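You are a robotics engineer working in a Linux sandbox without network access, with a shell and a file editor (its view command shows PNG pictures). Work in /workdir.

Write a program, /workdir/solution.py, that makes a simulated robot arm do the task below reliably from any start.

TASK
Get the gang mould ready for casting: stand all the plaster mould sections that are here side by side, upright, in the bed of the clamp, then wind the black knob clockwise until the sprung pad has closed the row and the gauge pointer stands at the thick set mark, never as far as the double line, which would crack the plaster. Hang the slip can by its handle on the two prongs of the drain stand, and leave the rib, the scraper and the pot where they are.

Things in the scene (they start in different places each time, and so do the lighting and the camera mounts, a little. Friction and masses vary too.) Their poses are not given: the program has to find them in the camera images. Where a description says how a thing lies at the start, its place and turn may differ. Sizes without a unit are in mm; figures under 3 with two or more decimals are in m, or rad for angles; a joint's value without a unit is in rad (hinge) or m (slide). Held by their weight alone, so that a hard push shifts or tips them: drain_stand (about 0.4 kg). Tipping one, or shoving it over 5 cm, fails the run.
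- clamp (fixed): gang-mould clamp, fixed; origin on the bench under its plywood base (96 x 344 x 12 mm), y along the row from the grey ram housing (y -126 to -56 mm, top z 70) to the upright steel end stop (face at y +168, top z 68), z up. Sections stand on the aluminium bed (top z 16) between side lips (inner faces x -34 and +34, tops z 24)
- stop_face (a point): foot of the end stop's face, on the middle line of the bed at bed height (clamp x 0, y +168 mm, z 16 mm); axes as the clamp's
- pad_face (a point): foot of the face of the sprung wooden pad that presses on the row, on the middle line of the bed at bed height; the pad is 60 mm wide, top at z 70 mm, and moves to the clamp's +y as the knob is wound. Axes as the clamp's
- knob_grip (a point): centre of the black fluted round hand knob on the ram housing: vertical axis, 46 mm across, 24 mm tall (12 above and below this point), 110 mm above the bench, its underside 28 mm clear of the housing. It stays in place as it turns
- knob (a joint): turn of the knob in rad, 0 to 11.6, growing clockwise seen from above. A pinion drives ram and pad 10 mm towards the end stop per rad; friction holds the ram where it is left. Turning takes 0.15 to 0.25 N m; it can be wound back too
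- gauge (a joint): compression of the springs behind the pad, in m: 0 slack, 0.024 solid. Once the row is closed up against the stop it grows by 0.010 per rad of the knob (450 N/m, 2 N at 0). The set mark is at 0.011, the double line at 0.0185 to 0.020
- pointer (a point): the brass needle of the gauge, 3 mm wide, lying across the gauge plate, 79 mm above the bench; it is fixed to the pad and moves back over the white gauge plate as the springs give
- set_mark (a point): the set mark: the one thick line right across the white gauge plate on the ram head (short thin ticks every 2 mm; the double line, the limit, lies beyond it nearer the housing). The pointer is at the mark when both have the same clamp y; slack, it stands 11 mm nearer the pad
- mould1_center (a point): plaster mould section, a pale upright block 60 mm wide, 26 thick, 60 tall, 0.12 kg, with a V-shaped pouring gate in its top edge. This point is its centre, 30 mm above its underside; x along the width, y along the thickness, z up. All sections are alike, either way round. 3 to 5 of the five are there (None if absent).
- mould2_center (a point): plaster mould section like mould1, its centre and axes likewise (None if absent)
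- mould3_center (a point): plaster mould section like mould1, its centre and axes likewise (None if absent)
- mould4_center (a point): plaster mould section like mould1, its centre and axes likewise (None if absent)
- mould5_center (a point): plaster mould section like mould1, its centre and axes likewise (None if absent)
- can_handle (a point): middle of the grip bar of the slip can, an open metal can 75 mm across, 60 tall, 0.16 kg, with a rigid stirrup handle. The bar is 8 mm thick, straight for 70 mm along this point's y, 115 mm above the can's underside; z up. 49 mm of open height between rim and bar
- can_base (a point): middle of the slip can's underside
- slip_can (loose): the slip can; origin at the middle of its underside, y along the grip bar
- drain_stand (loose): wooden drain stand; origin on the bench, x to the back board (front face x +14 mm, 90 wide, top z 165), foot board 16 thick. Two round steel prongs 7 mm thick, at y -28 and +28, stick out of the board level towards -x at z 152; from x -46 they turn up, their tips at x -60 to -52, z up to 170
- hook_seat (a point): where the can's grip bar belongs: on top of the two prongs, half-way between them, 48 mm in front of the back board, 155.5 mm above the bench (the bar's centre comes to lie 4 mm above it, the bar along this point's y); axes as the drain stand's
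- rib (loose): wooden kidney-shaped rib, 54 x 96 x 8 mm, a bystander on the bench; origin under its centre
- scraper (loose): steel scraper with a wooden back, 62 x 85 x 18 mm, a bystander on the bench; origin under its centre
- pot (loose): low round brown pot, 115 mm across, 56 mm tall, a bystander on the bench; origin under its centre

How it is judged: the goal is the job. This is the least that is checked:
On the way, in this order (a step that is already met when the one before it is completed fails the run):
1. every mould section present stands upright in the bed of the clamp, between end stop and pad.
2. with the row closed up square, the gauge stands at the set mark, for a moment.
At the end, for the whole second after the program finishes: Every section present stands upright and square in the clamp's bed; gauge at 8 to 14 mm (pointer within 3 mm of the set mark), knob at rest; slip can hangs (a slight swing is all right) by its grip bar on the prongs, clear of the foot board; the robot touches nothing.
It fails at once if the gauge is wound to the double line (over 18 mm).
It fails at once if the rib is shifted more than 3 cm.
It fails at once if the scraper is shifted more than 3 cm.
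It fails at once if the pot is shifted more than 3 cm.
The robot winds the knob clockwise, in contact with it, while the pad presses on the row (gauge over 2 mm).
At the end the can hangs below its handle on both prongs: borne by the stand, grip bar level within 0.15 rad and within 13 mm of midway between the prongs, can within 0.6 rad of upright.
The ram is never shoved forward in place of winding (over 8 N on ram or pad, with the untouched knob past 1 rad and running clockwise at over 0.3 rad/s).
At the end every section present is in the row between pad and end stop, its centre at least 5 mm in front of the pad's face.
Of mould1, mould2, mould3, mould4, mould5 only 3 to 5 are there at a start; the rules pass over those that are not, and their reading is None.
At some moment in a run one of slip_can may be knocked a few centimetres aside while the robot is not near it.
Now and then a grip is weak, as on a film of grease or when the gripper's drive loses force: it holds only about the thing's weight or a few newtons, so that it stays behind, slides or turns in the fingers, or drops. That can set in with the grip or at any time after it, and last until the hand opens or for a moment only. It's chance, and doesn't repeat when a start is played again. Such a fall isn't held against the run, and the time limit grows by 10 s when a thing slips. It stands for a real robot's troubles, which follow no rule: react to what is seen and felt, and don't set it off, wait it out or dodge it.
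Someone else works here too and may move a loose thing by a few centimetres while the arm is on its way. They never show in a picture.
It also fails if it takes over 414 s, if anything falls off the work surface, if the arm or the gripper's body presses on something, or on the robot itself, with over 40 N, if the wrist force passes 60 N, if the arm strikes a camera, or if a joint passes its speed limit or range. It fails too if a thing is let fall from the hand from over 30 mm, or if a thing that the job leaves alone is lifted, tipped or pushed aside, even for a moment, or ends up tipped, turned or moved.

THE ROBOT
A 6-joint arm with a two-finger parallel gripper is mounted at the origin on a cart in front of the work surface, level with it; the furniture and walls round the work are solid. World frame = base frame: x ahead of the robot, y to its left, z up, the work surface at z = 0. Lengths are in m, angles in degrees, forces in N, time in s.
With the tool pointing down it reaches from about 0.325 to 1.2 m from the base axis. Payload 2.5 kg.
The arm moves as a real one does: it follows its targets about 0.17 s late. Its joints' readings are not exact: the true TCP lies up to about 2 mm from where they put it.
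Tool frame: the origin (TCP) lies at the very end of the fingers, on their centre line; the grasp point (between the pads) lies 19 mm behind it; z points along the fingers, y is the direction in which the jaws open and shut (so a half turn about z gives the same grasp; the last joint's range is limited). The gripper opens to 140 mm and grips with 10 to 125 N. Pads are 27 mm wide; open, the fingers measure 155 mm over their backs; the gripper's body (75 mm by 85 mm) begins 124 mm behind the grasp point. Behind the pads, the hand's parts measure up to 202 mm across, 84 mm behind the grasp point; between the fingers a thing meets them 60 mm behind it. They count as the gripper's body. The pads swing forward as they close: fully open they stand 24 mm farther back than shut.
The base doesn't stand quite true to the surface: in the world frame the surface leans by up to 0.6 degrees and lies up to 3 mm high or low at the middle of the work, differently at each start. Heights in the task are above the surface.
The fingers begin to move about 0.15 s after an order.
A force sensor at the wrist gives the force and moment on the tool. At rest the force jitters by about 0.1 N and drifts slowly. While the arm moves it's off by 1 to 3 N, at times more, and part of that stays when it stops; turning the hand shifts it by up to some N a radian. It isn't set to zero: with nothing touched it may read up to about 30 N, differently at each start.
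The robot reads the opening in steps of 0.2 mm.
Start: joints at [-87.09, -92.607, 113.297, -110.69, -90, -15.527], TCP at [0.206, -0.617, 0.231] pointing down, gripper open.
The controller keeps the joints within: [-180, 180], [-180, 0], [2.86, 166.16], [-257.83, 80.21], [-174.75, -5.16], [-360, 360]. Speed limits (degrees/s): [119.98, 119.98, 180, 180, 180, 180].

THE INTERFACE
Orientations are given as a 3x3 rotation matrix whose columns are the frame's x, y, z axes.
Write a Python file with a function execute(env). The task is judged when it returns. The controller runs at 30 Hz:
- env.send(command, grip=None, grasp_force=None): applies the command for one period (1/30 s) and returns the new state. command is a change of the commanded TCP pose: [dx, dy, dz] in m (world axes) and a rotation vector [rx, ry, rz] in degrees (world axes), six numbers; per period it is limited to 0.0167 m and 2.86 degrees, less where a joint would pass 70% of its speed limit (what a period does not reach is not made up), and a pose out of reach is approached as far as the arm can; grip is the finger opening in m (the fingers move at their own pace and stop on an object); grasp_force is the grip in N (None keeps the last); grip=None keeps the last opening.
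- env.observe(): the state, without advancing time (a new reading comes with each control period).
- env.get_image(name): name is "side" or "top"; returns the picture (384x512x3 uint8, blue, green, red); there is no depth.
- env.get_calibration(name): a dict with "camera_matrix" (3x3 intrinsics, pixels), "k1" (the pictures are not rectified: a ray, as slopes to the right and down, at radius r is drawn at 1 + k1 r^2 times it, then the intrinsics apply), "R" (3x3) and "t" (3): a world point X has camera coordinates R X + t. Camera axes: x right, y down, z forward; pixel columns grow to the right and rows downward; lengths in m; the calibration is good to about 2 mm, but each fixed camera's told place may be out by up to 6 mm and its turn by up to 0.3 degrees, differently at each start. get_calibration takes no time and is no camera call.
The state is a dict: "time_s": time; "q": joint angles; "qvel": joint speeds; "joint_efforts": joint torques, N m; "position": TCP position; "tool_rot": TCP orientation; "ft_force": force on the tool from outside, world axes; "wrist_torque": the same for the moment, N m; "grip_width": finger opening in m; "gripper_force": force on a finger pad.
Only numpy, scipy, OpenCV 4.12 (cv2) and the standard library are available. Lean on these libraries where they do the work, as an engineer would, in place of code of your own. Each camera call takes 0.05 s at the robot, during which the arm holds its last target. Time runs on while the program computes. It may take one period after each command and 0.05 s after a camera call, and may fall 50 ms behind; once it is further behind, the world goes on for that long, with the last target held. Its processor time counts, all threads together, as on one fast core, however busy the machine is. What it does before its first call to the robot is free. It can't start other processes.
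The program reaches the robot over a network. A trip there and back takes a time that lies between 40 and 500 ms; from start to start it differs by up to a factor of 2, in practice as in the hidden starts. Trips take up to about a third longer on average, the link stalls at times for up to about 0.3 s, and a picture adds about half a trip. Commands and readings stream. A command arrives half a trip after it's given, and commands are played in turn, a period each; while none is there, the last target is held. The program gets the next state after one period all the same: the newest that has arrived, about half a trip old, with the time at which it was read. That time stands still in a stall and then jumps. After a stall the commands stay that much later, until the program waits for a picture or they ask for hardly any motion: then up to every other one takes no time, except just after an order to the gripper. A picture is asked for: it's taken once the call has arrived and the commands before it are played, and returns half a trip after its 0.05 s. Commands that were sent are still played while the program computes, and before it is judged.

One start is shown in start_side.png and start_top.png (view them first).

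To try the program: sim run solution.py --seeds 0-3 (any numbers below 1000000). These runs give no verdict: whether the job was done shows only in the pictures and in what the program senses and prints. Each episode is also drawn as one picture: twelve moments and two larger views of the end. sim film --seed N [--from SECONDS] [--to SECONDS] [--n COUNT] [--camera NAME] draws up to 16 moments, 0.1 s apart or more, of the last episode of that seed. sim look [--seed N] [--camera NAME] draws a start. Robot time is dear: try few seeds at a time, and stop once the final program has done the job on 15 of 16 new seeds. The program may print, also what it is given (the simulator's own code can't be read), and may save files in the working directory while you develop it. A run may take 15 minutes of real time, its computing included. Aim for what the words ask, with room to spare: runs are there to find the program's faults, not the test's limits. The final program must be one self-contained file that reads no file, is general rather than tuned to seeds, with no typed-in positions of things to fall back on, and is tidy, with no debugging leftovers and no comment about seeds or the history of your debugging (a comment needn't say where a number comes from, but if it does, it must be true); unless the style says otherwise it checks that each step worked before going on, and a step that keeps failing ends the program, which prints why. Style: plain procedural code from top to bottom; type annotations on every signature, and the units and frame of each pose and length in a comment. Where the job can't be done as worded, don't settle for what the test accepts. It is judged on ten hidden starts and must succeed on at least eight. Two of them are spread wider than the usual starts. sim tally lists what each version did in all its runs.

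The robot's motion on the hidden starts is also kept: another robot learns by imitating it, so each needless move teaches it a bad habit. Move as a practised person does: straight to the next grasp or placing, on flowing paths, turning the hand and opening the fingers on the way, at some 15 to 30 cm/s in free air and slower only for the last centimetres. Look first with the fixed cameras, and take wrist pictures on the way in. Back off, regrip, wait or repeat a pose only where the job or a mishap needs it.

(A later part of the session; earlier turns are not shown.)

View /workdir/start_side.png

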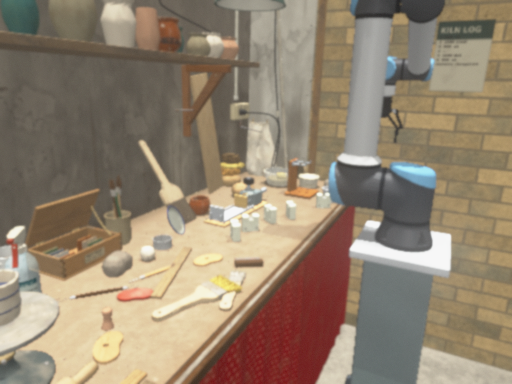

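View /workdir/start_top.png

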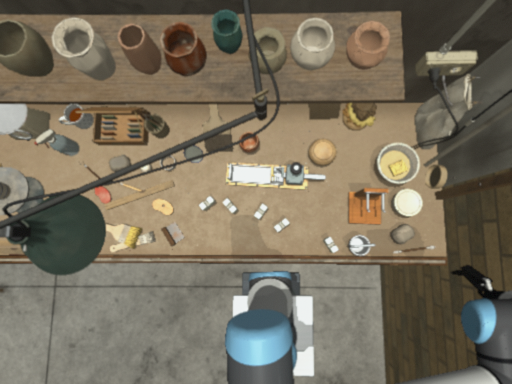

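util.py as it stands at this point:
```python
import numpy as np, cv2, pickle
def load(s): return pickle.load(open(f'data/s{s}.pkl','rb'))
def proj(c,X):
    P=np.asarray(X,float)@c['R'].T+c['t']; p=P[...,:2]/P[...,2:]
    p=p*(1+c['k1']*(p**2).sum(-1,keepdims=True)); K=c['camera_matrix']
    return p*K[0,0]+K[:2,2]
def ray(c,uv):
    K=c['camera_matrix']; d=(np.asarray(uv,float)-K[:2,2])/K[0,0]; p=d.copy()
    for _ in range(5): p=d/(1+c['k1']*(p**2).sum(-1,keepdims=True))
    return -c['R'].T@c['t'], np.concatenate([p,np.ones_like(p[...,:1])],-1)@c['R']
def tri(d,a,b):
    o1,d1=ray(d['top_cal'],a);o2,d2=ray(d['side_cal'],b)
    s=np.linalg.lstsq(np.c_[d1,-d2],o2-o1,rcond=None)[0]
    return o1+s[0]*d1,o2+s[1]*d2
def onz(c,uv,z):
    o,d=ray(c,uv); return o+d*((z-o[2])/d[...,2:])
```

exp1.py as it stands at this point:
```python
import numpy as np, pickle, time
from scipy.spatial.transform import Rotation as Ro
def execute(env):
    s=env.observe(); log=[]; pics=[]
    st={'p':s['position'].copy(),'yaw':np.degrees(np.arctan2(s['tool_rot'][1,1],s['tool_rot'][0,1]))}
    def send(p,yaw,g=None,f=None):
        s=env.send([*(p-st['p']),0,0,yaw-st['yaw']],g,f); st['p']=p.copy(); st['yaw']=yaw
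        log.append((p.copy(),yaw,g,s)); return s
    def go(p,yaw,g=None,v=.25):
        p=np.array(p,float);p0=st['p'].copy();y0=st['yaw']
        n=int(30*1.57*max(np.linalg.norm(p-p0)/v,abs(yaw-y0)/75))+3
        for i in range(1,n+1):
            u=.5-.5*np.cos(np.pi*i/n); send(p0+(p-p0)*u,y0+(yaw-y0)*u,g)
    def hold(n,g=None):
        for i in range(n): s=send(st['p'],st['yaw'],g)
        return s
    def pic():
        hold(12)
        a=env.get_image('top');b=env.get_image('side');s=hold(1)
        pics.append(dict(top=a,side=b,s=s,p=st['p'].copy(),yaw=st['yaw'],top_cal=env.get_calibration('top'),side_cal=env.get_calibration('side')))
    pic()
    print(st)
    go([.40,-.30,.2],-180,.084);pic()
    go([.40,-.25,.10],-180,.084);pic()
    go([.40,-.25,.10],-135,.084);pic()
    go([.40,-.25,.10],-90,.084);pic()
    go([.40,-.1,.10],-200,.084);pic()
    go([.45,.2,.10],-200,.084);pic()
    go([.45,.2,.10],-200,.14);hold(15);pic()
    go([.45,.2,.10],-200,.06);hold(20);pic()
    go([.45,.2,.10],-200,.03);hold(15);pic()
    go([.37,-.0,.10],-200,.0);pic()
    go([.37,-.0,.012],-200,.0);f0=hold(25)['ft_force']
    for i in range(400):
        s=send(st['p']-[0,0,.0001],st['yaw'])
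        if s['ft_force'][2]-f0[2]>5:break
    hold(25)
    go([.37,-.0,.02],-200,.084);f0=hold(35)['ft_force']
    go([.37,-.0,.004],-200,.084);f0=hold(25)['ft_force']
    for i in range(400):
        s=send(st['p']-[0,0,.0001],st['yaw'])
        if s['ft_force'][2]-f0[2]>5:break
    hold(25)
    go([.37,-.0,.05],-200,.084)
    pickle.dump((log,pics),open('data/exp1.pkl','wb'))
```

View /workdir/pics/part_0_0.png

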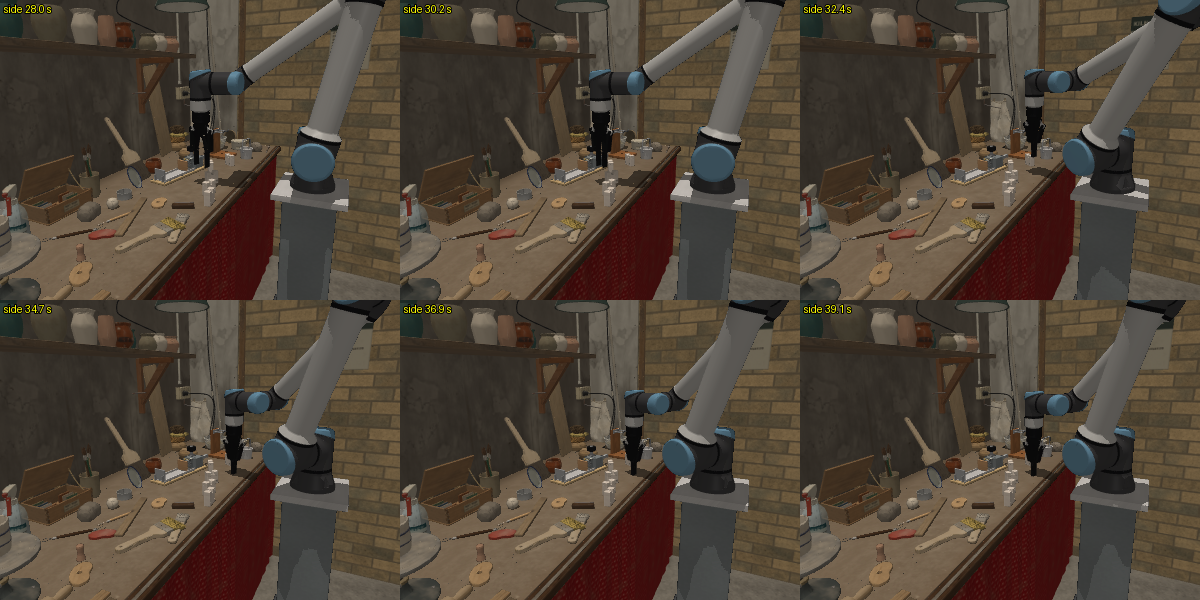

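```bash
cd /workdir; python3 - <<'E'
s=open('exp1.py').read()
a=s.index("    go([.37,-.0,.012]")
s=s[:a]+'''    pickle.dump((log,pics),open('data/exp1.pkl','wb'))
    go([.37,-.0,.005],-200,.0);f0=hold(25)['ft_force']
    for i in range(500):
        s=send(st['p']-[0,0,.00002],st['yaw'])
        if s['ft_force'][2]-f0[2]>3:break
    hold(15)
    pickle.dump((log,pics),open('data/exp1.pkl','wb'))
    zc=st['p'][2]
    go([.37,-.0,.02],-200,.084);f0=hold(35)['ft_force']
    go([.37,-.0,zc-.003],-200,.084);f0=hold(25)['ft_force']
    for i in range(500):
        s=send(st['p']-[0,0,.00002],st['yaw'])
        if s['ft_force'][2]-f0[2]>3:break
    hold(15)
    go([.37,-.0,.05],-200,.084)
    pickle.dump((log,pics),open('data/exp1.pkl','wb'))
'''
open('exp1.py','w').write(s)
E
sim run exp1.py --seeds 0; python3 -c "
from util import *
np.set_printoptions(precision=2,suppress=True,linewidth=200)
log,pics=pickle.load(open('data/exp1.pkl','rb'))
for i,(p,y,g,s) in enumerate(log):
  if (i<130 and i%3==0) or i%12==0: print(i,round(s['time_s'],2),p*1e3,round(y,1),s['position']*1e3,s['ft_force'],s['wrist_torque'],g,round(s['grip_width']*1e3,1),round(s['q'][5],1))
rows=[]
for n in ('top','side'):
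  ims=[]
  for d in pics[:10]:
    u,v=proj(d[n+'_cal'],d['p']+[0,0,.06]).astype(int)+50
    ims.append(cv2.resize(cv2.copyMakeBorder(d[n],50,50,50,50,0)[v-40:v+40,u-40:u+40],None,fx=5,fy=5,interpolation=cv2.INTER_CUBIC))
  rows+=[np.hstack(ims[:5]),np.hstack(ims[5:])]
cv2.imwrite('m.png',np.vstack(rows))
"
```

View /workdir/m.png

```text
seed 0: ran (52.67 s)
  peaks (forces smoothed over 0.04 s; joint_speed as a share of its limit): {'wrist_N': 21.5, 'joint_speed': 0.45}; upsets: ['slip_can knocked at 38.7 s']
  printed:
    {'p': array([ 0.20555952, -0.61662874,  0.23119381]), 'yaw': np.float64(-161.5605098477113)}
seed 0 drawn, picture: /workdir/pics/film_28_0.png
1 run
0 0.0 [ 205.56 -616.63  231.19] -161.6 [ 205.56 -616.63  231.19] [  3.9    7.58 -12.7 ] [ 0.25 -0.01  0.07] None 139.9 -15.5
3 0.0 [ 205.56 -616.63  231.19] -161.6 [ 205.56 -616.63  231.19] [  3.9    7.58 -12.7 ] [ 0.25 -0.01  0.07] None 139.9 -15.5
6 0.0 [ 205.56 -616.63  231.19] -161.6 [ 205.56 -616.63  231.19] [  3.9    7.58 -12.7 ] [ 0.25 -0.01  0.07] None 139.9 -15.5
9 0.09 [ 205.56 -616.63  231.19] -161.6 [ 205.57 -616.66  231.23] [  3.85   7.54 -12.63] [ 0.25 -0.01  0.07] None 139.9 -15.5
12 1.58 [ 205.56 -616.63  231.19] -161.6 [ 205.56 -616.64  231.19] [  4.     7.64 -12.64] [ 0.26 -0.02  0.07] None 139.9 -15.5
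15 1.68 [ 206.37 -615.31  231.06] -161.6 [ 205.59 -616.64  231.22] [  3.88   7.69 -12.72] [ 0.26 -0.01  0.06] 0.084 139.9 -15.5
18 1.76 [ 208.78 -611.38  230.68] -161.9 [ 205.56 -616.64  231.2 ] [  3.96   7.48 -12.67] [ 0.25 -0.02  0.07] 0.084 139.9 -15.5
21 1.94 [ 212.76 -604.9   230.04] -162.2 [ 205.58 -616.65  231.22] [  3.95   7.62 -12.72] [ 0.25 -0.02  0.08] 0.084 139.9 -15.5
24 2.02 [ 218.24 -595.98  229.16] -162.8 [ 205.55 -616.64  231.21] [  3.87   7.64 -12.7 ] [ 0.26 -0.02  0.07] 0.084 139.9 -15.5
27 2.13 [ 225.12 -584.77  228.06] -163.4 [ 205.58 -616.65  231.23] [  3.91   7.55 -12.67] [ 0.25 -0.    0.07] 0.084 139.9 -15.5
30 2.23 [ 233.3  -571.46  226.74] -164.2 [ 205.86 -616.19  231.18] [  3.64   7.42 -12.97] [0.19 0.01 0.07] 0.084 136.0 -15.5
33 2.3 [ 242.63 -556.26  225.25] -165.1 [ 206.59 -615.02  231.06] [  3.54   7.65 -12.76] [0.21 0.02 0.07] 0.084 119.8 -15.3
36 2.38 [ 252.97 -539.43  223.59] -166.1 [ 208.29 -612.21  230.79] [  3.28   6.81 -13.36] [0.19 0.03 0.08] 0.084 98.9 -15.0
39 2.48 [ 264.13 -521.25  221.8 ] -167.1 [ 211.74 -606.64  230.21] [  3.3    7.02 -12.85] [0.19 0.02 0.08] 0.084 84.0 -14.3
42 2.62 [ 275.94 -502.02  219.9 ] -168.2 [ 218.65 -595.45  229.1 ] [  3.56   6.99 -12.85] [0.2  0.02 0.09] 0.084 84.0 -12.9
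45 2.67 [ 288.19 -482.07  217.94] -169.4 [ 222.47 -589.23  228.45] [  3.95   7.47 -13.11] [0.21 0.02 0.07] 0.084 84.0 -12.2
48 2.77 [ 300.69 -461.72  215.93] -170.6 [ 230.05 -577.05  227.36] [  4.52   7.73 -13.94] [0.22 0.02 0.07] 0.084 84.0 -10.6
51 2.94 [ 313.22 -441.31  213.92] -171.8 [ 245.34 -552.28  224.94] [  4.61   7.96 -12.93] [0.23 0.   0.08] 0.084 84.0 -7.5
54 2.98 [ 325.58 -421.19  211.94] -172.9 [ 248.76 -546.8   224.44] [  4.24   7.03 -12.5 ] [0.24 0.01 0.06] 0.084 84.0 -6.7
57 3.08 [ 337.56 -401.69  210.02] -174.1 [ 259.56 -529.32  222.67] [  3.96   8.49 -11.78] [0.23 0.   0.07] 0.084 84.0 -4.4
60 3.17 [ 348.95 -383.12  208.19] -175.2 [ 271.03 -510.71  220.89] [  3.68   7.12 -13.51] [ 0.24 -0.    0.07] 0.084 84.0 -1.8
63 3.32 [ 359.59 -365.81  206.48] -176.2 [ 288.21 -482.91  218.15] [  5.15   5.6  -12.88] [ 0.27 -0.01  0.07] 0.084 84.0 2.2
66 3.44 [ 369.27 -350.04  204.93] -177.1 [ 302.12 -460.1   215.93] [  5.04   9.08 -12.08] [ 0.52 -0.18  0.08] 0.084 84.0 5.5
69 3.54 [ 377.85 -336.07  203.55] -177.9 [ 309.91 -447.31  214.62] [  4.24   6.36 -14.04] [0.15 0.05 0.08] 0.084 84.0 7.5
72 3.64 [ 385.18 -324.14  202.38] -178.6 [ 320.16 -430.7   212.96] [  3.07   6.99 -14.14] [0.23 0.01 0.07] 0.084 84.0 10.1
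75 3.67 [ 391.14 -314.44  201.42] -179.2 [ 323.93 -424.61  212.35] [  3.22   6.57 -12.74] [ 0.25 -0.01  0.08] 0.084 84.0 11.1
78 3.77 [ 395.62 -307.13  200.7 ] -179.6 [ 335.47 -405.91  210.51] [  4.57   6.91 -12.12] [ 0.28 -0.03  0.08] 0.084 84.0 14.1
81 3.92 [ 398.56 -302.34  200.23] -179.9 [ 351.29 -380.06  207.91] [  4.89   7.65 -13.68] [ 0.31 -0.05  0.07] 0.084 84.0 18.4
84 4.03 [ 399.91 -300.15  200.01] -180.0 [ 363.23 -360.54  205.99] [  3.85   7.94 -12.08] [ 0.32 -0.06  0.08] 0.084 84.0 21.8
87 4.11 [ 400. -300.  200.] -180.0 [ 370.2  -349.15  204.91] [  5.15   7.36 -12.35] [ 0.32 -0.06  0.08] None 84.0 23.8
90 4.21 [ 400. -300.  200.] -180.0 [ 378.52 -335.5   203.55] [  5.41   7.37 -12.23] [ 0.34 -0.06  0.08] None 84.0 26.3
93 4.33 [ 400. -300.  200.] -180.0 [ 387.13 -321.32  202.14] [  4.26   7.73 -12.71] [ 0.34 -0.06  0.08] None 84.0 28.8
96 4.38 [ 400. -300.  200.] -180.0 [ 389.53 -317.38  201.74] [  3.93   8.53 -12.76] [ 0.35 -0.07  0.08] None 84.0 29.5
99 5.83 [ 400.   -299.79  199.57] -180.0 [ 400.02 -300.03  200.02] [  4.43   7.34 -12.83] [ 0.28 -0.04  0.08] 0.084 84.0 32.8
102 6.02 [ 400.   -296.65  193.3 ] -180.0 [ 400.   -300.03  199.99] [  4.39   7.4  -12.78] [ 0.29 -0.03  0.08] 0.084 84.0 32.8
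105 6.14 [ 400.   -290.22  180.44] -180.0 [ 400.   -300.04  200.03] [  4.42   7.34 -12.79] [ 0.29 -0.03  0.07] 0.084 84.0 32.8
108 6.17 [ 400.   -281.47  162.94] -180.0 [ 400.   -300.01  199.99] [  4.42   7.35 -12.75] [ 0.3  -0.03  0.07] 0.084 84.0 32.8
111 6.27 [ 400.   -271.74  143.47] -180.0 [ 400.01 -300.01  200.01] [  4.44   7.25 -12.76] [ 0.29 -0.04  0.09] 0.084 84.0 32.8
114 6.43 [ 400.  -262.5  125. ] -180.0 [ 400.05 -299.88  199.64] [  4.18   7.03 -12.28] [ 0.25 -0.03  0.08] 0.084 84.0 32.8
117 6.53 [ 400.   -255.17  110.33] -180.0 [ 400.17 -298.13  196.  ] [  3.77   6.3  -11.67] [ 0.22 -0.04  0.08] 0.084 84.0 32.9
120 6.6 [ 400.   -250.85  101.7 ] -180.0 [ 400.13 -295.45  190.59] [  4.18   6.98 -13.03] [ 0.3  -0.05  0.08] 0.084 84.0 33.1
123 6.69 [ 400. -250.  100.] -180.0 [ 400.14 -291.35  182.42] [  5.88   6.93 -11.23] [ 0.22 -0.04  0.08] None 84.0 33.4
126 6.82 [ 400. -250.  100.] -180.0 [ 400.08 -283.38  166.52] [  4.62   7.67 -14.3 ] [ 0.41 -0.02  0.09] None 84.0 33.9
129 6.92 [ 400. -250.  100.] -180.0 [ 400.25 -277.35  154.15] [  3.59   7.14 -10.85] [ 0.22 -0.04  0.09] None 84.0 34.3
132 7.04 [ 400. -250.  100.] -180.0 [ 400.27 -268.15  135.63] [  4.5    6.83 -12.27] [ 0.29 -0.03  0.08] None 84.0 35.0
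144 8.77 [ 400. -250.  100.] -171.3 [ 400.   -250.03  100.01] [  4.65   7.43 -12.76] [ 0.29 -0.04  0.08] 0.084 84.0 36.3
156 9.12 [ 400. -250.  100.] -145.6 [ 400.03 -250.04  100.04] [  4.65   7.41 -12.46] [ 0.29 -0.04  0.08] 0.084 84.0 36.1
168 9.57 [ 400. -250.  100.] -135.0 [ 400.02 -250.04  100.03] [  4.42   7.48 -12.88] [ 0.26 -0.01  0.07] None 84.0 18.9
180 11.37 [ 400. -250.  100.] -134.9 [ 400.04 -250.04  100.06] [  2.86   7.57 -12.62] [0.21 0.01 0.04] 0.084 84.0 -8.7
192 11.76 [ 400. -250.  100.] -118.1 [ 400. -250.  100.] [  2.93   7.58 -12.66] [0.21 0.01 0.05] 0.084 84.0 -8.6
204 12.17 [ 400. -250.  100.] -94.0 [ 400.03 -250.06  100.04] [  2.71   7.32 -13.22] [0.2  0.01 0.04] 0.084 84.0 -14.6
216 12.53 [ 400. -250.  100.] -90.0 [ 399.98 -249.99   99.97] [  1.9    8.49 -12.17] [ 0.14 -0.01  0.03] None 84.0 -34.8
228 14.28 [ 400.   -248.22  100.  ] -91.3 [ 399.99 -250.05  100.02] [  1.49   6.41 -12.56] [ 0.09  0.04 -0.02] 0.084 84.0 -53.6
240 14.72 [ 400.  -230.3  100. ] -104.4 [ 400.01 -249.87  100.03] [  1.6    6.23 -12.6 ] [ 0.1  -0.02 -0.  ] 0.084 84.0 -53.5
252 15.1 [ 400.   -197.55  100.  ] -128.5 [ 400.01 -241.77  100.03] [  1.49   7.24 -12.1 ] [ 0.09 -0.02  0.01] 0.084 84.0 -46.9
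264 15.51 [ 400.   -158.77  100.  ] -156.9 [ 400.06 -218.07  100.03] [  2.25   6.67 -12.5 ] [ 0.13 -0.    0.03] 0.084 84.0 -27.6
276 15.81 [ 400.   -124.33  100.  ] -182.2 [ 400.11 -192.29  100.06] [  2.87   7.67 -12.21] [0.19 0.01 0.04] 0.084 84.0 -6.4
288 16.27 [ 400.   -103.47  100.  ] -197.5 [ 400.1  -147.66  100.05] [  4.33   6.75 -13.15] [ 0.29 -0.02  0.07] 0.084 84.0 30.7
300 16.68 [ 400. -100.  100.] -200.0 [ 400.05 -116.21  100.02] [  3.78   7.61 -12.43] [ 0.32 -0.04  0.08] None 84.0 57.2
312 18.38 [400.55 -96.72 100.  ] -200.0 [ 400.03 -100.03  100.04] [  4.96   6.84 -12.76] [ 0.31 -0.07  0.07] 0.084 84.0 71.0
324 18.84 [408.27 -50.37 100.  ] -200.0 [ 400.02 -100.    100.01] [  4.89   6.74 -12.94] [ 0.3  -0.06  0.09] 0.084 84.0 71.0
336 19.25 [422.39  34.32 100.  ] -200.0 [402.88 -83.44 100.02] [  3.71   6.24 -12.6 ] [ 0.24 -0.06  0.08] 0.084 84.0 73.3
348 19.66 [437.5 125.  100. ] -200.0 [414.07 -18.33 100.03] [  4.64   7.34 -12.78] [ 0.27 -0.06  0.09] 0.084 84.0 82.7
360 20.06 [447.84 187.03 100.  ] -200.0 [429.29  71.96 100.12] [  5.09   6.75 -14.18] [ 0.34 -0.07  0.08] 0.084 84.0 96.0
372 20.43 [450. 200. 100.] -200.0 [441.82 148.29 100.13] [  5.04   7.77 -12.47] [ 0.38 -0.08  0.08] None 84.0 106.6
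384 22.11 [450. 200. 100.] -200.0 [450.   199.97 100.02] [  5.07   6.97 -12.69] [ 0.32 -0.08  0.08] 0.14 84.0 113.3
396 22.59 [450. 200. 100.] -200.0 [450.01 199.98 100.02] [  5.07   6.97 -12.55] [ 0.32 -0.06  0.08] None 84.0 113.3
408 22.98 [450. 200. 100.] -200.0 [450.03 199.99 100.03] [  5.02   6.96 -12.62] [ 0.32 -0.06  0.08] None 139.9 113.3
420 25.06 [450. 200. 100.] -200.0 [450.   199.97 100.01] [  5.06   6.93 -12.53] [ 0.33 -0.06  0.08] None 139.9 113.3
432 25.43 [450. 200. 100.] -200.0 [450.03 199.98 100.03] [  4.99   6.96 -12.73] [ 0.32 -0.06  0.08] None 139.9 113.3
444 25.78 [450. 200. 100.] -200.0 [450.01 199.96 100.01] [  5.13   7.05 -12.72] [ 0.32 -0.06  0.09] None 62.1 113.3
456 27.68 [450. 200. 100.] -200.0 [449.99 199.98 100.01] [  5.03   7.   -12.65] [ 0.32 -0.07  0.08] None 60.0 113.3
468 28.08 [450. 200. 100.] -200.0 [450.03 199.98 100.03] [  5.18   6.93 -12.75] [ 0.32 -0.07  0.08] None 54.0 113.3
480 29.92 [449.89 199.73 100.  ] -200.0 [450.   199.99 100.02] [  5.02   7.   -12.59] [ 0.32 -0.07  0.08] 0.0 30.0 113.3
492 30.32 [433.27 158.19 100.  ] -200.0 [450.01 199.97 100.01] [  4.98   6.9  -12.7 ] [ 0.32 -0.06  0.09] 0.0 30.0 113.3
504 30.72 [399.88  74.71 100.  ] -200.0 [448.53 196.31 100.01] [  4.57   7.95 -13.05] [ 0.42 -0.11  0.08] 0.0 0.0 112.8
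516 31.14 [373.78   9.46 100.  ] -200.0 [427.19 141.82 100.23] [  4.5    7.46 -12.19] [ 0.37 -0.09  0.09] 0.0 0.0 105.6
528 31.52 [370.   0. 100.] -200.0 [395.39  61.88 100.25] [  4.8    6.61 -12.26] [ 0.27 -0.04  0.08] None 0.0 93.1
540 33.42 [370.     0.    86.09] -200.0 [370.01   0.   100.  ] [  5.07   7.05 -12.57] [ 0.33 -0.07  0.1 ] 0.0 0.0 81.9
552 33.84 [370.     0.    10.18] -200.0 [370.12  -0.07  99.48] [  5.56   6.9  -11.78] [ 0.32 -0.07  0.08] 0.0 0.0 81.9
564 34.25 [370.   0.   5.] -200.0 [370.45  -0.24  47.31] [  4.55   6.17 -12.7 ] [ 0.33 -0.05  0.09] None 0.0 82.0
576 34.57 [370.   0.   5.] -200.0 [369.83   0.06   7.94] [  4.31   7.16 -13.16] [ 0.33 -0.06  0.09] None 0.0 81.9
588 35.03 [370.     0.     4.84] -200.0 [370.     0.02   5.02] [  5.07   7.01 -12.66] [ 0.32 -0.08  0.07] None 0.0 81.9
600 35.41 [370.    0.    4.6] -200.0 [370.03  -0.04   5.  ] [  5.08   7.02 -12.55] [ 0.32 -0.08  0.07] None 0.0 81.9
612 35.81 [370.     0.     4.36] -200.0 [370.04  -0.03   4.77] [  5.19   7.06 -12.59] [ 0.32 -0.06  0.08] None 0.0 81.9
624 36.21 [370.     0.     4.12] -200.0 [370.02  -0.02   4.52] [  5.05   6.78 -12.57] [ 0.32 -0.07  0.08] None 0.0 81.9
636 36.65 [370.     0.     3.88] -200.0 [370.    -0.01   4.23] [  5.02   6.96 -12.63] [ 0.33 -0.06  0.08] None 0.0 81.9
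648 37.0 [370.     0.     3.64] -200.0 [370.01  -0.02   4.04] [  5.17   7.01 -12.46] [ 0.33 -0.06  0.09] None 0.0 81.9
660 37.44 [370.    0.    3.4] -200.0 [369.98  -0.02   3.75] [  5.04   6.9  -12.55] [ 0.31 -0.08  0.08] None 0.0 81.9
672 37.83 [370.     0.     3.16] -200.0 [370.04  -0.02   3.57] [  5.08   6.93 -12.49] [ 0.31 -0.08  0.09] None 0.0 81.9
684 38.14 [370.     0.     2.92] -200.0 [369.97  -0.01   3.31] [  5.    6.9 -12.6] [ 0.32 -0.07  0.08] None 0.0 81.9
696 38.62 [370.     0.     2.68] -200.0 [370.03  -0.01   3.07] [  5.09   6.88 -12.55] [ 0.31 -0.07  0.09] None 0.0 81.9
708 39.02 [370.     0.     2.44] -200.0 [370.    -0.     2.82] [  5.11   6.94 -12.54] [ 0.32 -0.08  0.09] None 0.0 81.9
720 39.45 [370.    0.    2.2] -200.0 [370.02  -0.02   2.58] [  4.98   6.94 -12.57] [ 0.31 -0.06  0.08] None 0.0 81.9
732 39.84 [370.     0.     1.96] -200.0 [370.01  -0.03   2.34] [  5.12   7.07 -12.59] [ 0.32 -0.07  0.08] None 0.0 81.9
744 40.25 [370.     0.     1.72] -200.0 [370.    -0.03   2.08] [  5.05   7.   -12.58] [ 0.32 -0.07  0.09] None 0.0 81.9
756 40.65 [370.     0.     1.48] -200.0 [370.01  -0.04   1.86] [  4.35   7.32 -10.67] [0.46 0.18 0.1 ] None 0.0 81.9
768 41.03 [370.     0.     1.44] -200.0 [370.14  -0.08   1.79] [-0.52  9.43 -0.56] [1.24 1.89 0.12] None 0.0 81.9
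780 41.45 [370.   0.  20.] -200.0 [370.19  -0.1    1.76] [-3.93 10.83  6.52] [1.82 3.17 0.12] None 0.0 81.9
792 41.85 [370.   0.  20.] -200.0 [369.84   0.05  10.13] [  3.83   6.78 -12.7 ] [ 0.33 -0.07  0.09] None 20.4 81.9
804 42.23 [370.   0.  20.] -200.0 [370.09  -0.06  19.92] [  5.32   7.04 -12.75] [ 0.32 -0.07  0.09] None 84.0 82.0
816 42.63 [370.     0.    15.94] -200.0 [370.03  -0.04  20.04] [  5.04   6.88 -12.8 ] [ 0.32 -0.06  0.08] 0.084 84.0 81.9
828 42.98 [370.     0.    -1.56] -200.0 [370.02  -0.02  20.01] [  5.14   6.88 -12.73] [ 0.32 -0.06  0.08] None 84.0 81.9
840 43.43 [370.     0.    -1.56] -200.0 [369.88   0.05  -0.16] [  5.05   6.8  -12.98] [ 0.32 -0.08  0.09] None 84.0 81.9
852 43.79 [370.     0.    -1.68] -200.0 [370.    -0.02  -1.52] [  4.93   6.99 -12.56] [ 0.32 -0.07  0.08] None 84.0 81.9
864 44.24 [370.     0.    -1.92] -200.0 [370.02  -0.02  -1.55] [  4.96   6.94 -12.51] [ 0.32 -0.06  0.08] None 84.0 81.9
876 44.63 [370.     0.    -2.16] -200.0 [370.06  -0.05  -1.75] [  5.04   6.82 -12.66] [ 0.32 -0.08  0.08] None 84.0 81.9
888 44.94 [370.    0.   -2.4] -200.0 [369.99  -0.02  -1.99] [  4.97   7.04 -12.67] [ 0.33 -0.06  0.09] None 84.0 81.9
900 45.41 [370.     0.    -2.64] -200.0 [370.05  -0.04  -2.22] [  5.05   7.   -12.68] [ 0.32 -0.07  0.08] None 84.0 81.9
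912 45.81 [370.     0.    -2.88] -200.0 [370.02  -0.05  -2.47] [  4.96   6.91 -12.65] [ 0.33 -0.06  0.08] None 84.0 81.9
924 46.23 [370.     0.    -3.12] -200.0 [370.01  -0.03  -2.71] [  4.95   6.92 -12.58] [ 0.33 -0.06  0.08] None 84.0 81.9
936 46.65 [370.     0.    -3.36] -200.0 [370.01  -0.02  -2.98] [  4.97   6.96 -12.5 ] [ 0.32 -0.06  0.08] None 84.0 81.9
948 47.03 [370.    0.   -3.6] -200.0 [370.03  -0.05  -3.2 ] [  5.01   7.03 -12.63] [ 0.32 -0.06  0.09] None 84.0 81.9
960 47.4 [370.     0.    -3.84] -200.0 [369.99  -0.02  -3.45] [  5.03   7.04 -12.62] [ 0.31 -0.07  0.09] None 84.0 81.9
972 47.84 [370.     0.    -4.08] -200.0 [370.01  -0.03  -3.71] [  5.03   7.06 -12.64] [ 0.32 -0.07  0.09] None 84.0 81.9
984 48.25 [370.     0.    -4.32] -200.0 [369.99  -0.02  -3.95] [  4.97   6.91 -12.65] [ 0.33 -0.06  0.09] None 84.0 81.9
996 48.65 [370.     0.    -4.56] -200.0 [370.01  -0.02  -4.2 ] [  5.09   6.87 -12.56] [ 0.33 -0.07  0.08] None 84.0 81.9
1008 48.98 [370.    0.   -4.8] -200.0 [370.02  -0.01  -4.37] [  5.12   6.92 -12.54] [ 0.33 -0.07  0.08] None 84.0 81.9
1020 49.39 [370.     0.    -5.04] -200.0 [370.    -0.01  -4.65] [  5.06   7.01 -12.54] [ 0.32 -0.08  0.08] None 84.0 81.9
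1032 49.84 [370.     0.    -5.28] -200.0 [370.04  -0.03  -4.89] [  4.38   7.29 -10.47] [0.5  0.26 0.08] None 84.0 81.9
1044 50.24 [370.     0.    -5.32] -200.0 [370.11  -0.07  -4.99] [ 1.14  8.79 -1.98] [1.18 1.72 0.08] None 84.0 81.9
1056 50.62 [370.     0.    25.67] -200.0 [370.17  -0.09  -5.05] [-1.63 10.21  5.23] [1.79 3.03 0.06] 0.084 84.0 81.9
```

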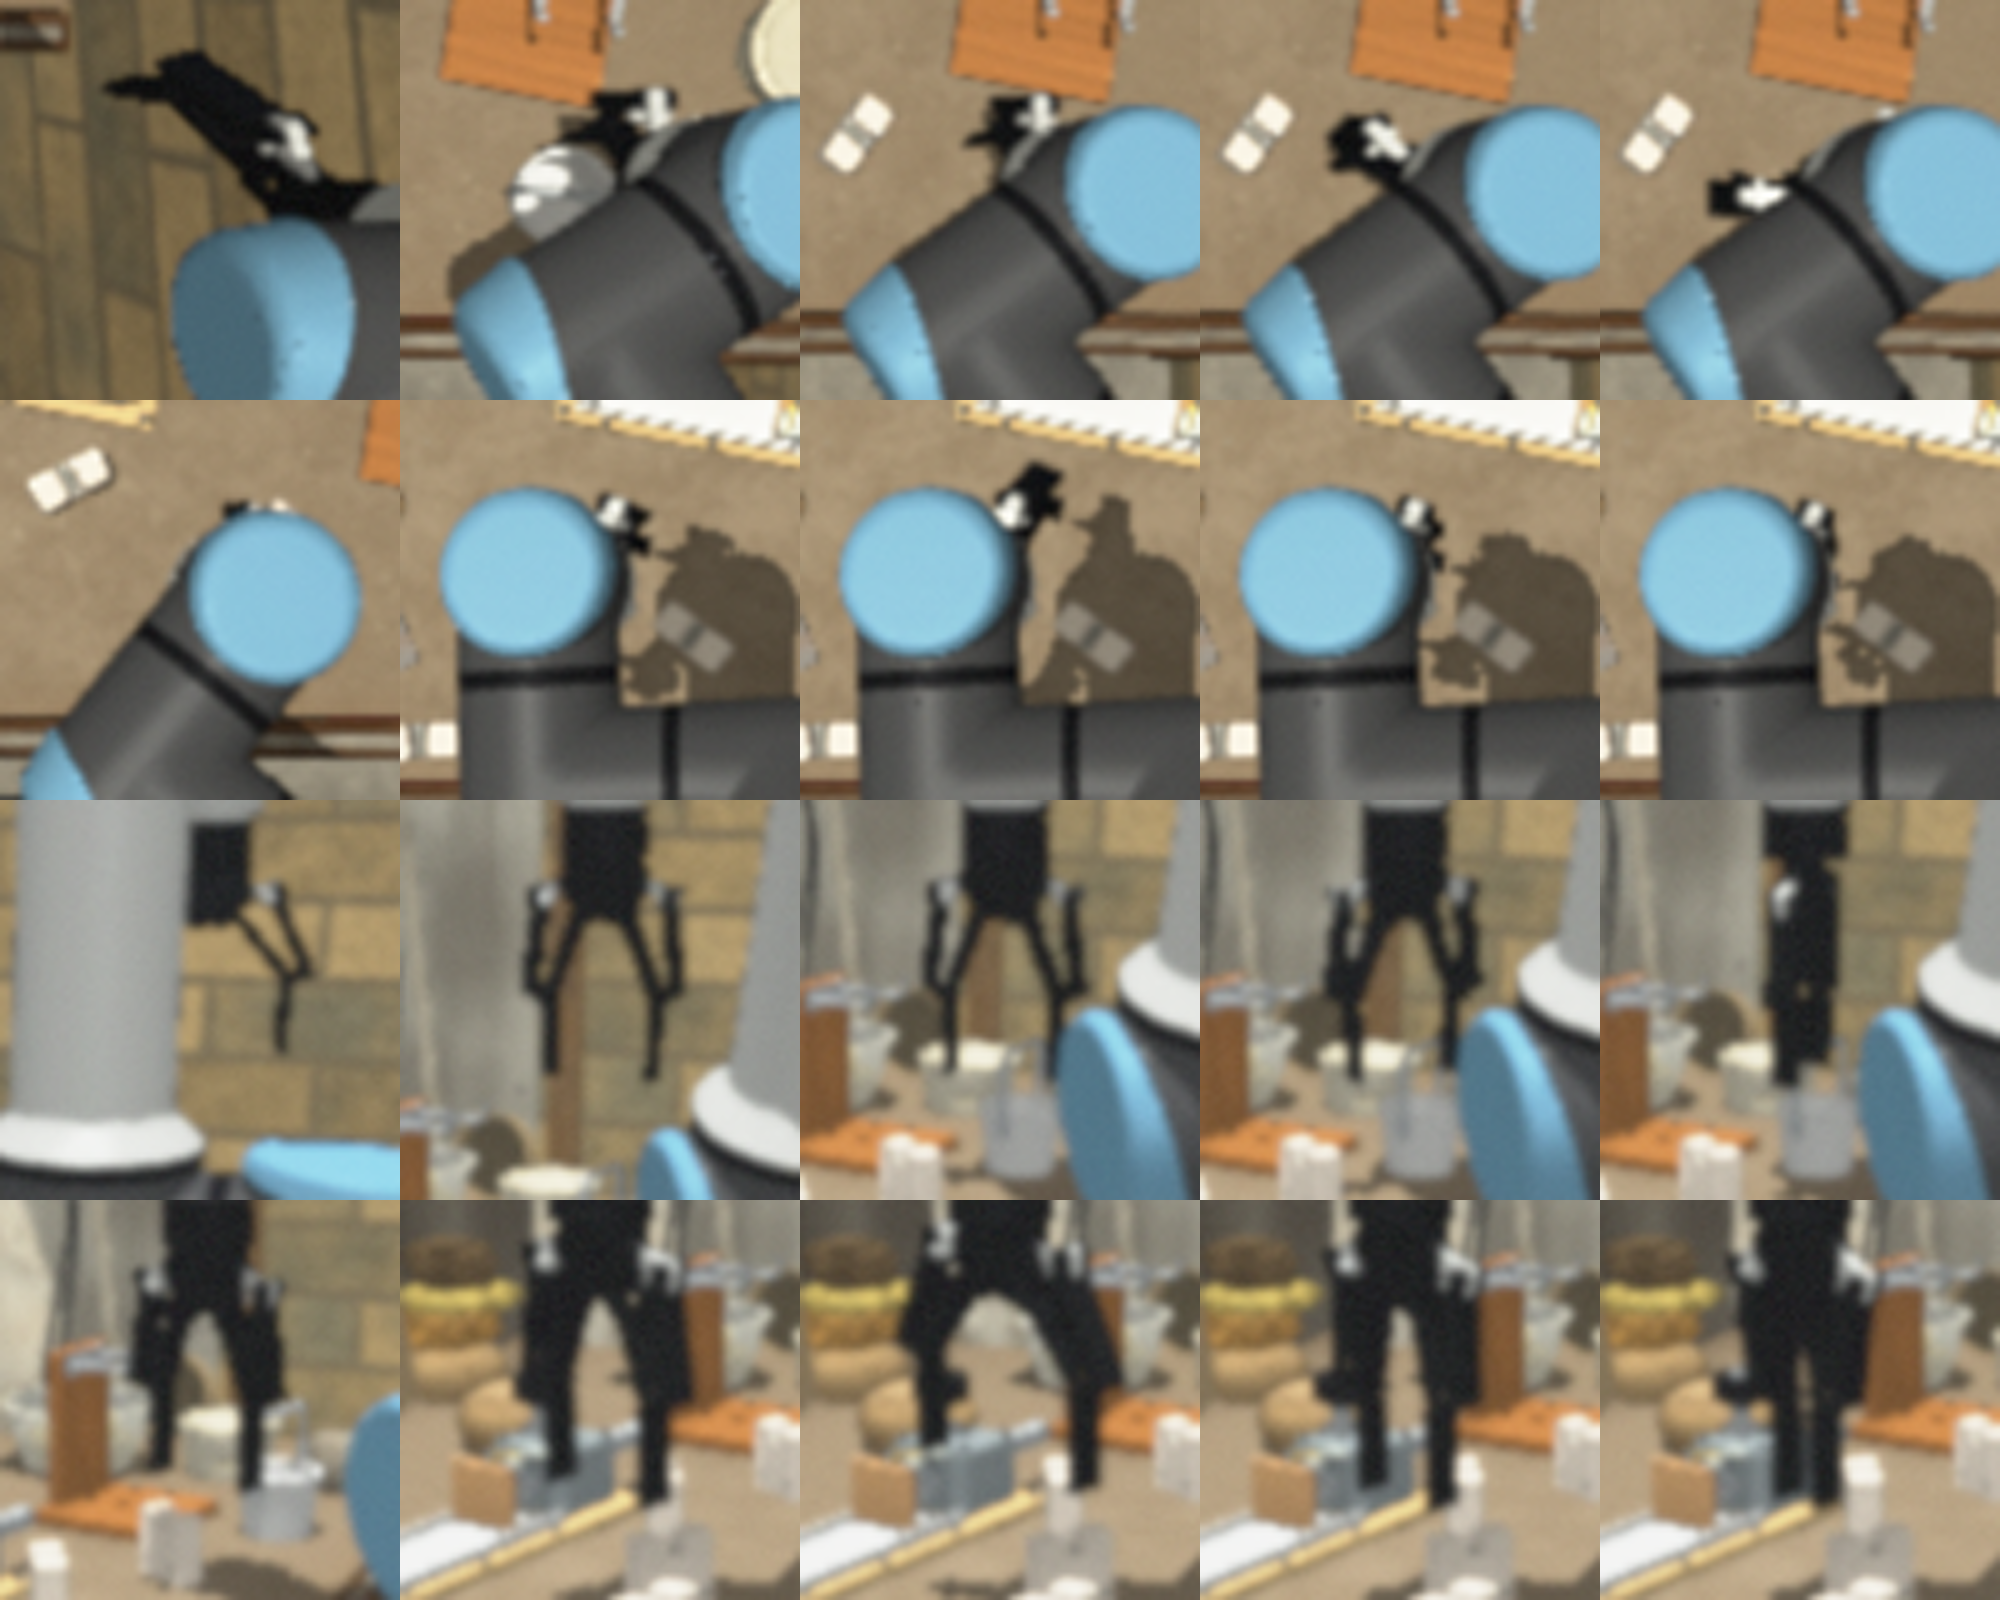

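```bash
cd /workdir; python3 -c "
from util import *
ims=[cv2.resize(load(s)['top'][165:265,320:400],None,fx=6,fy=6,interpolation=cv2.INTER_CUBIC) for s in range(8)]
ims2=[cv2.resize(load(s)['side'][155:225,265:345],None,fx=6,fy=6,interpolation=cv2.INTER_CUBIC) for s in range(4)]
cv2.imwrite('m.png',np.vstack([np.hstack(ims[i:i+4]) for i in range(0,8,4)]+[np.hstack(ims2)]))
ims=[cv2.resize(load(s)['side'][175:265,190:300],None,fx=6,fy=6,interpolation=cv2.INTER_CUBIC) for s in range(6)]
cv2.imwrite('s.png',np.vstack([np.hstack(ims[i:i+3]) for i in range(0,6,3)]))
"
```

View /workdir/m.png

View /workdir/s.png

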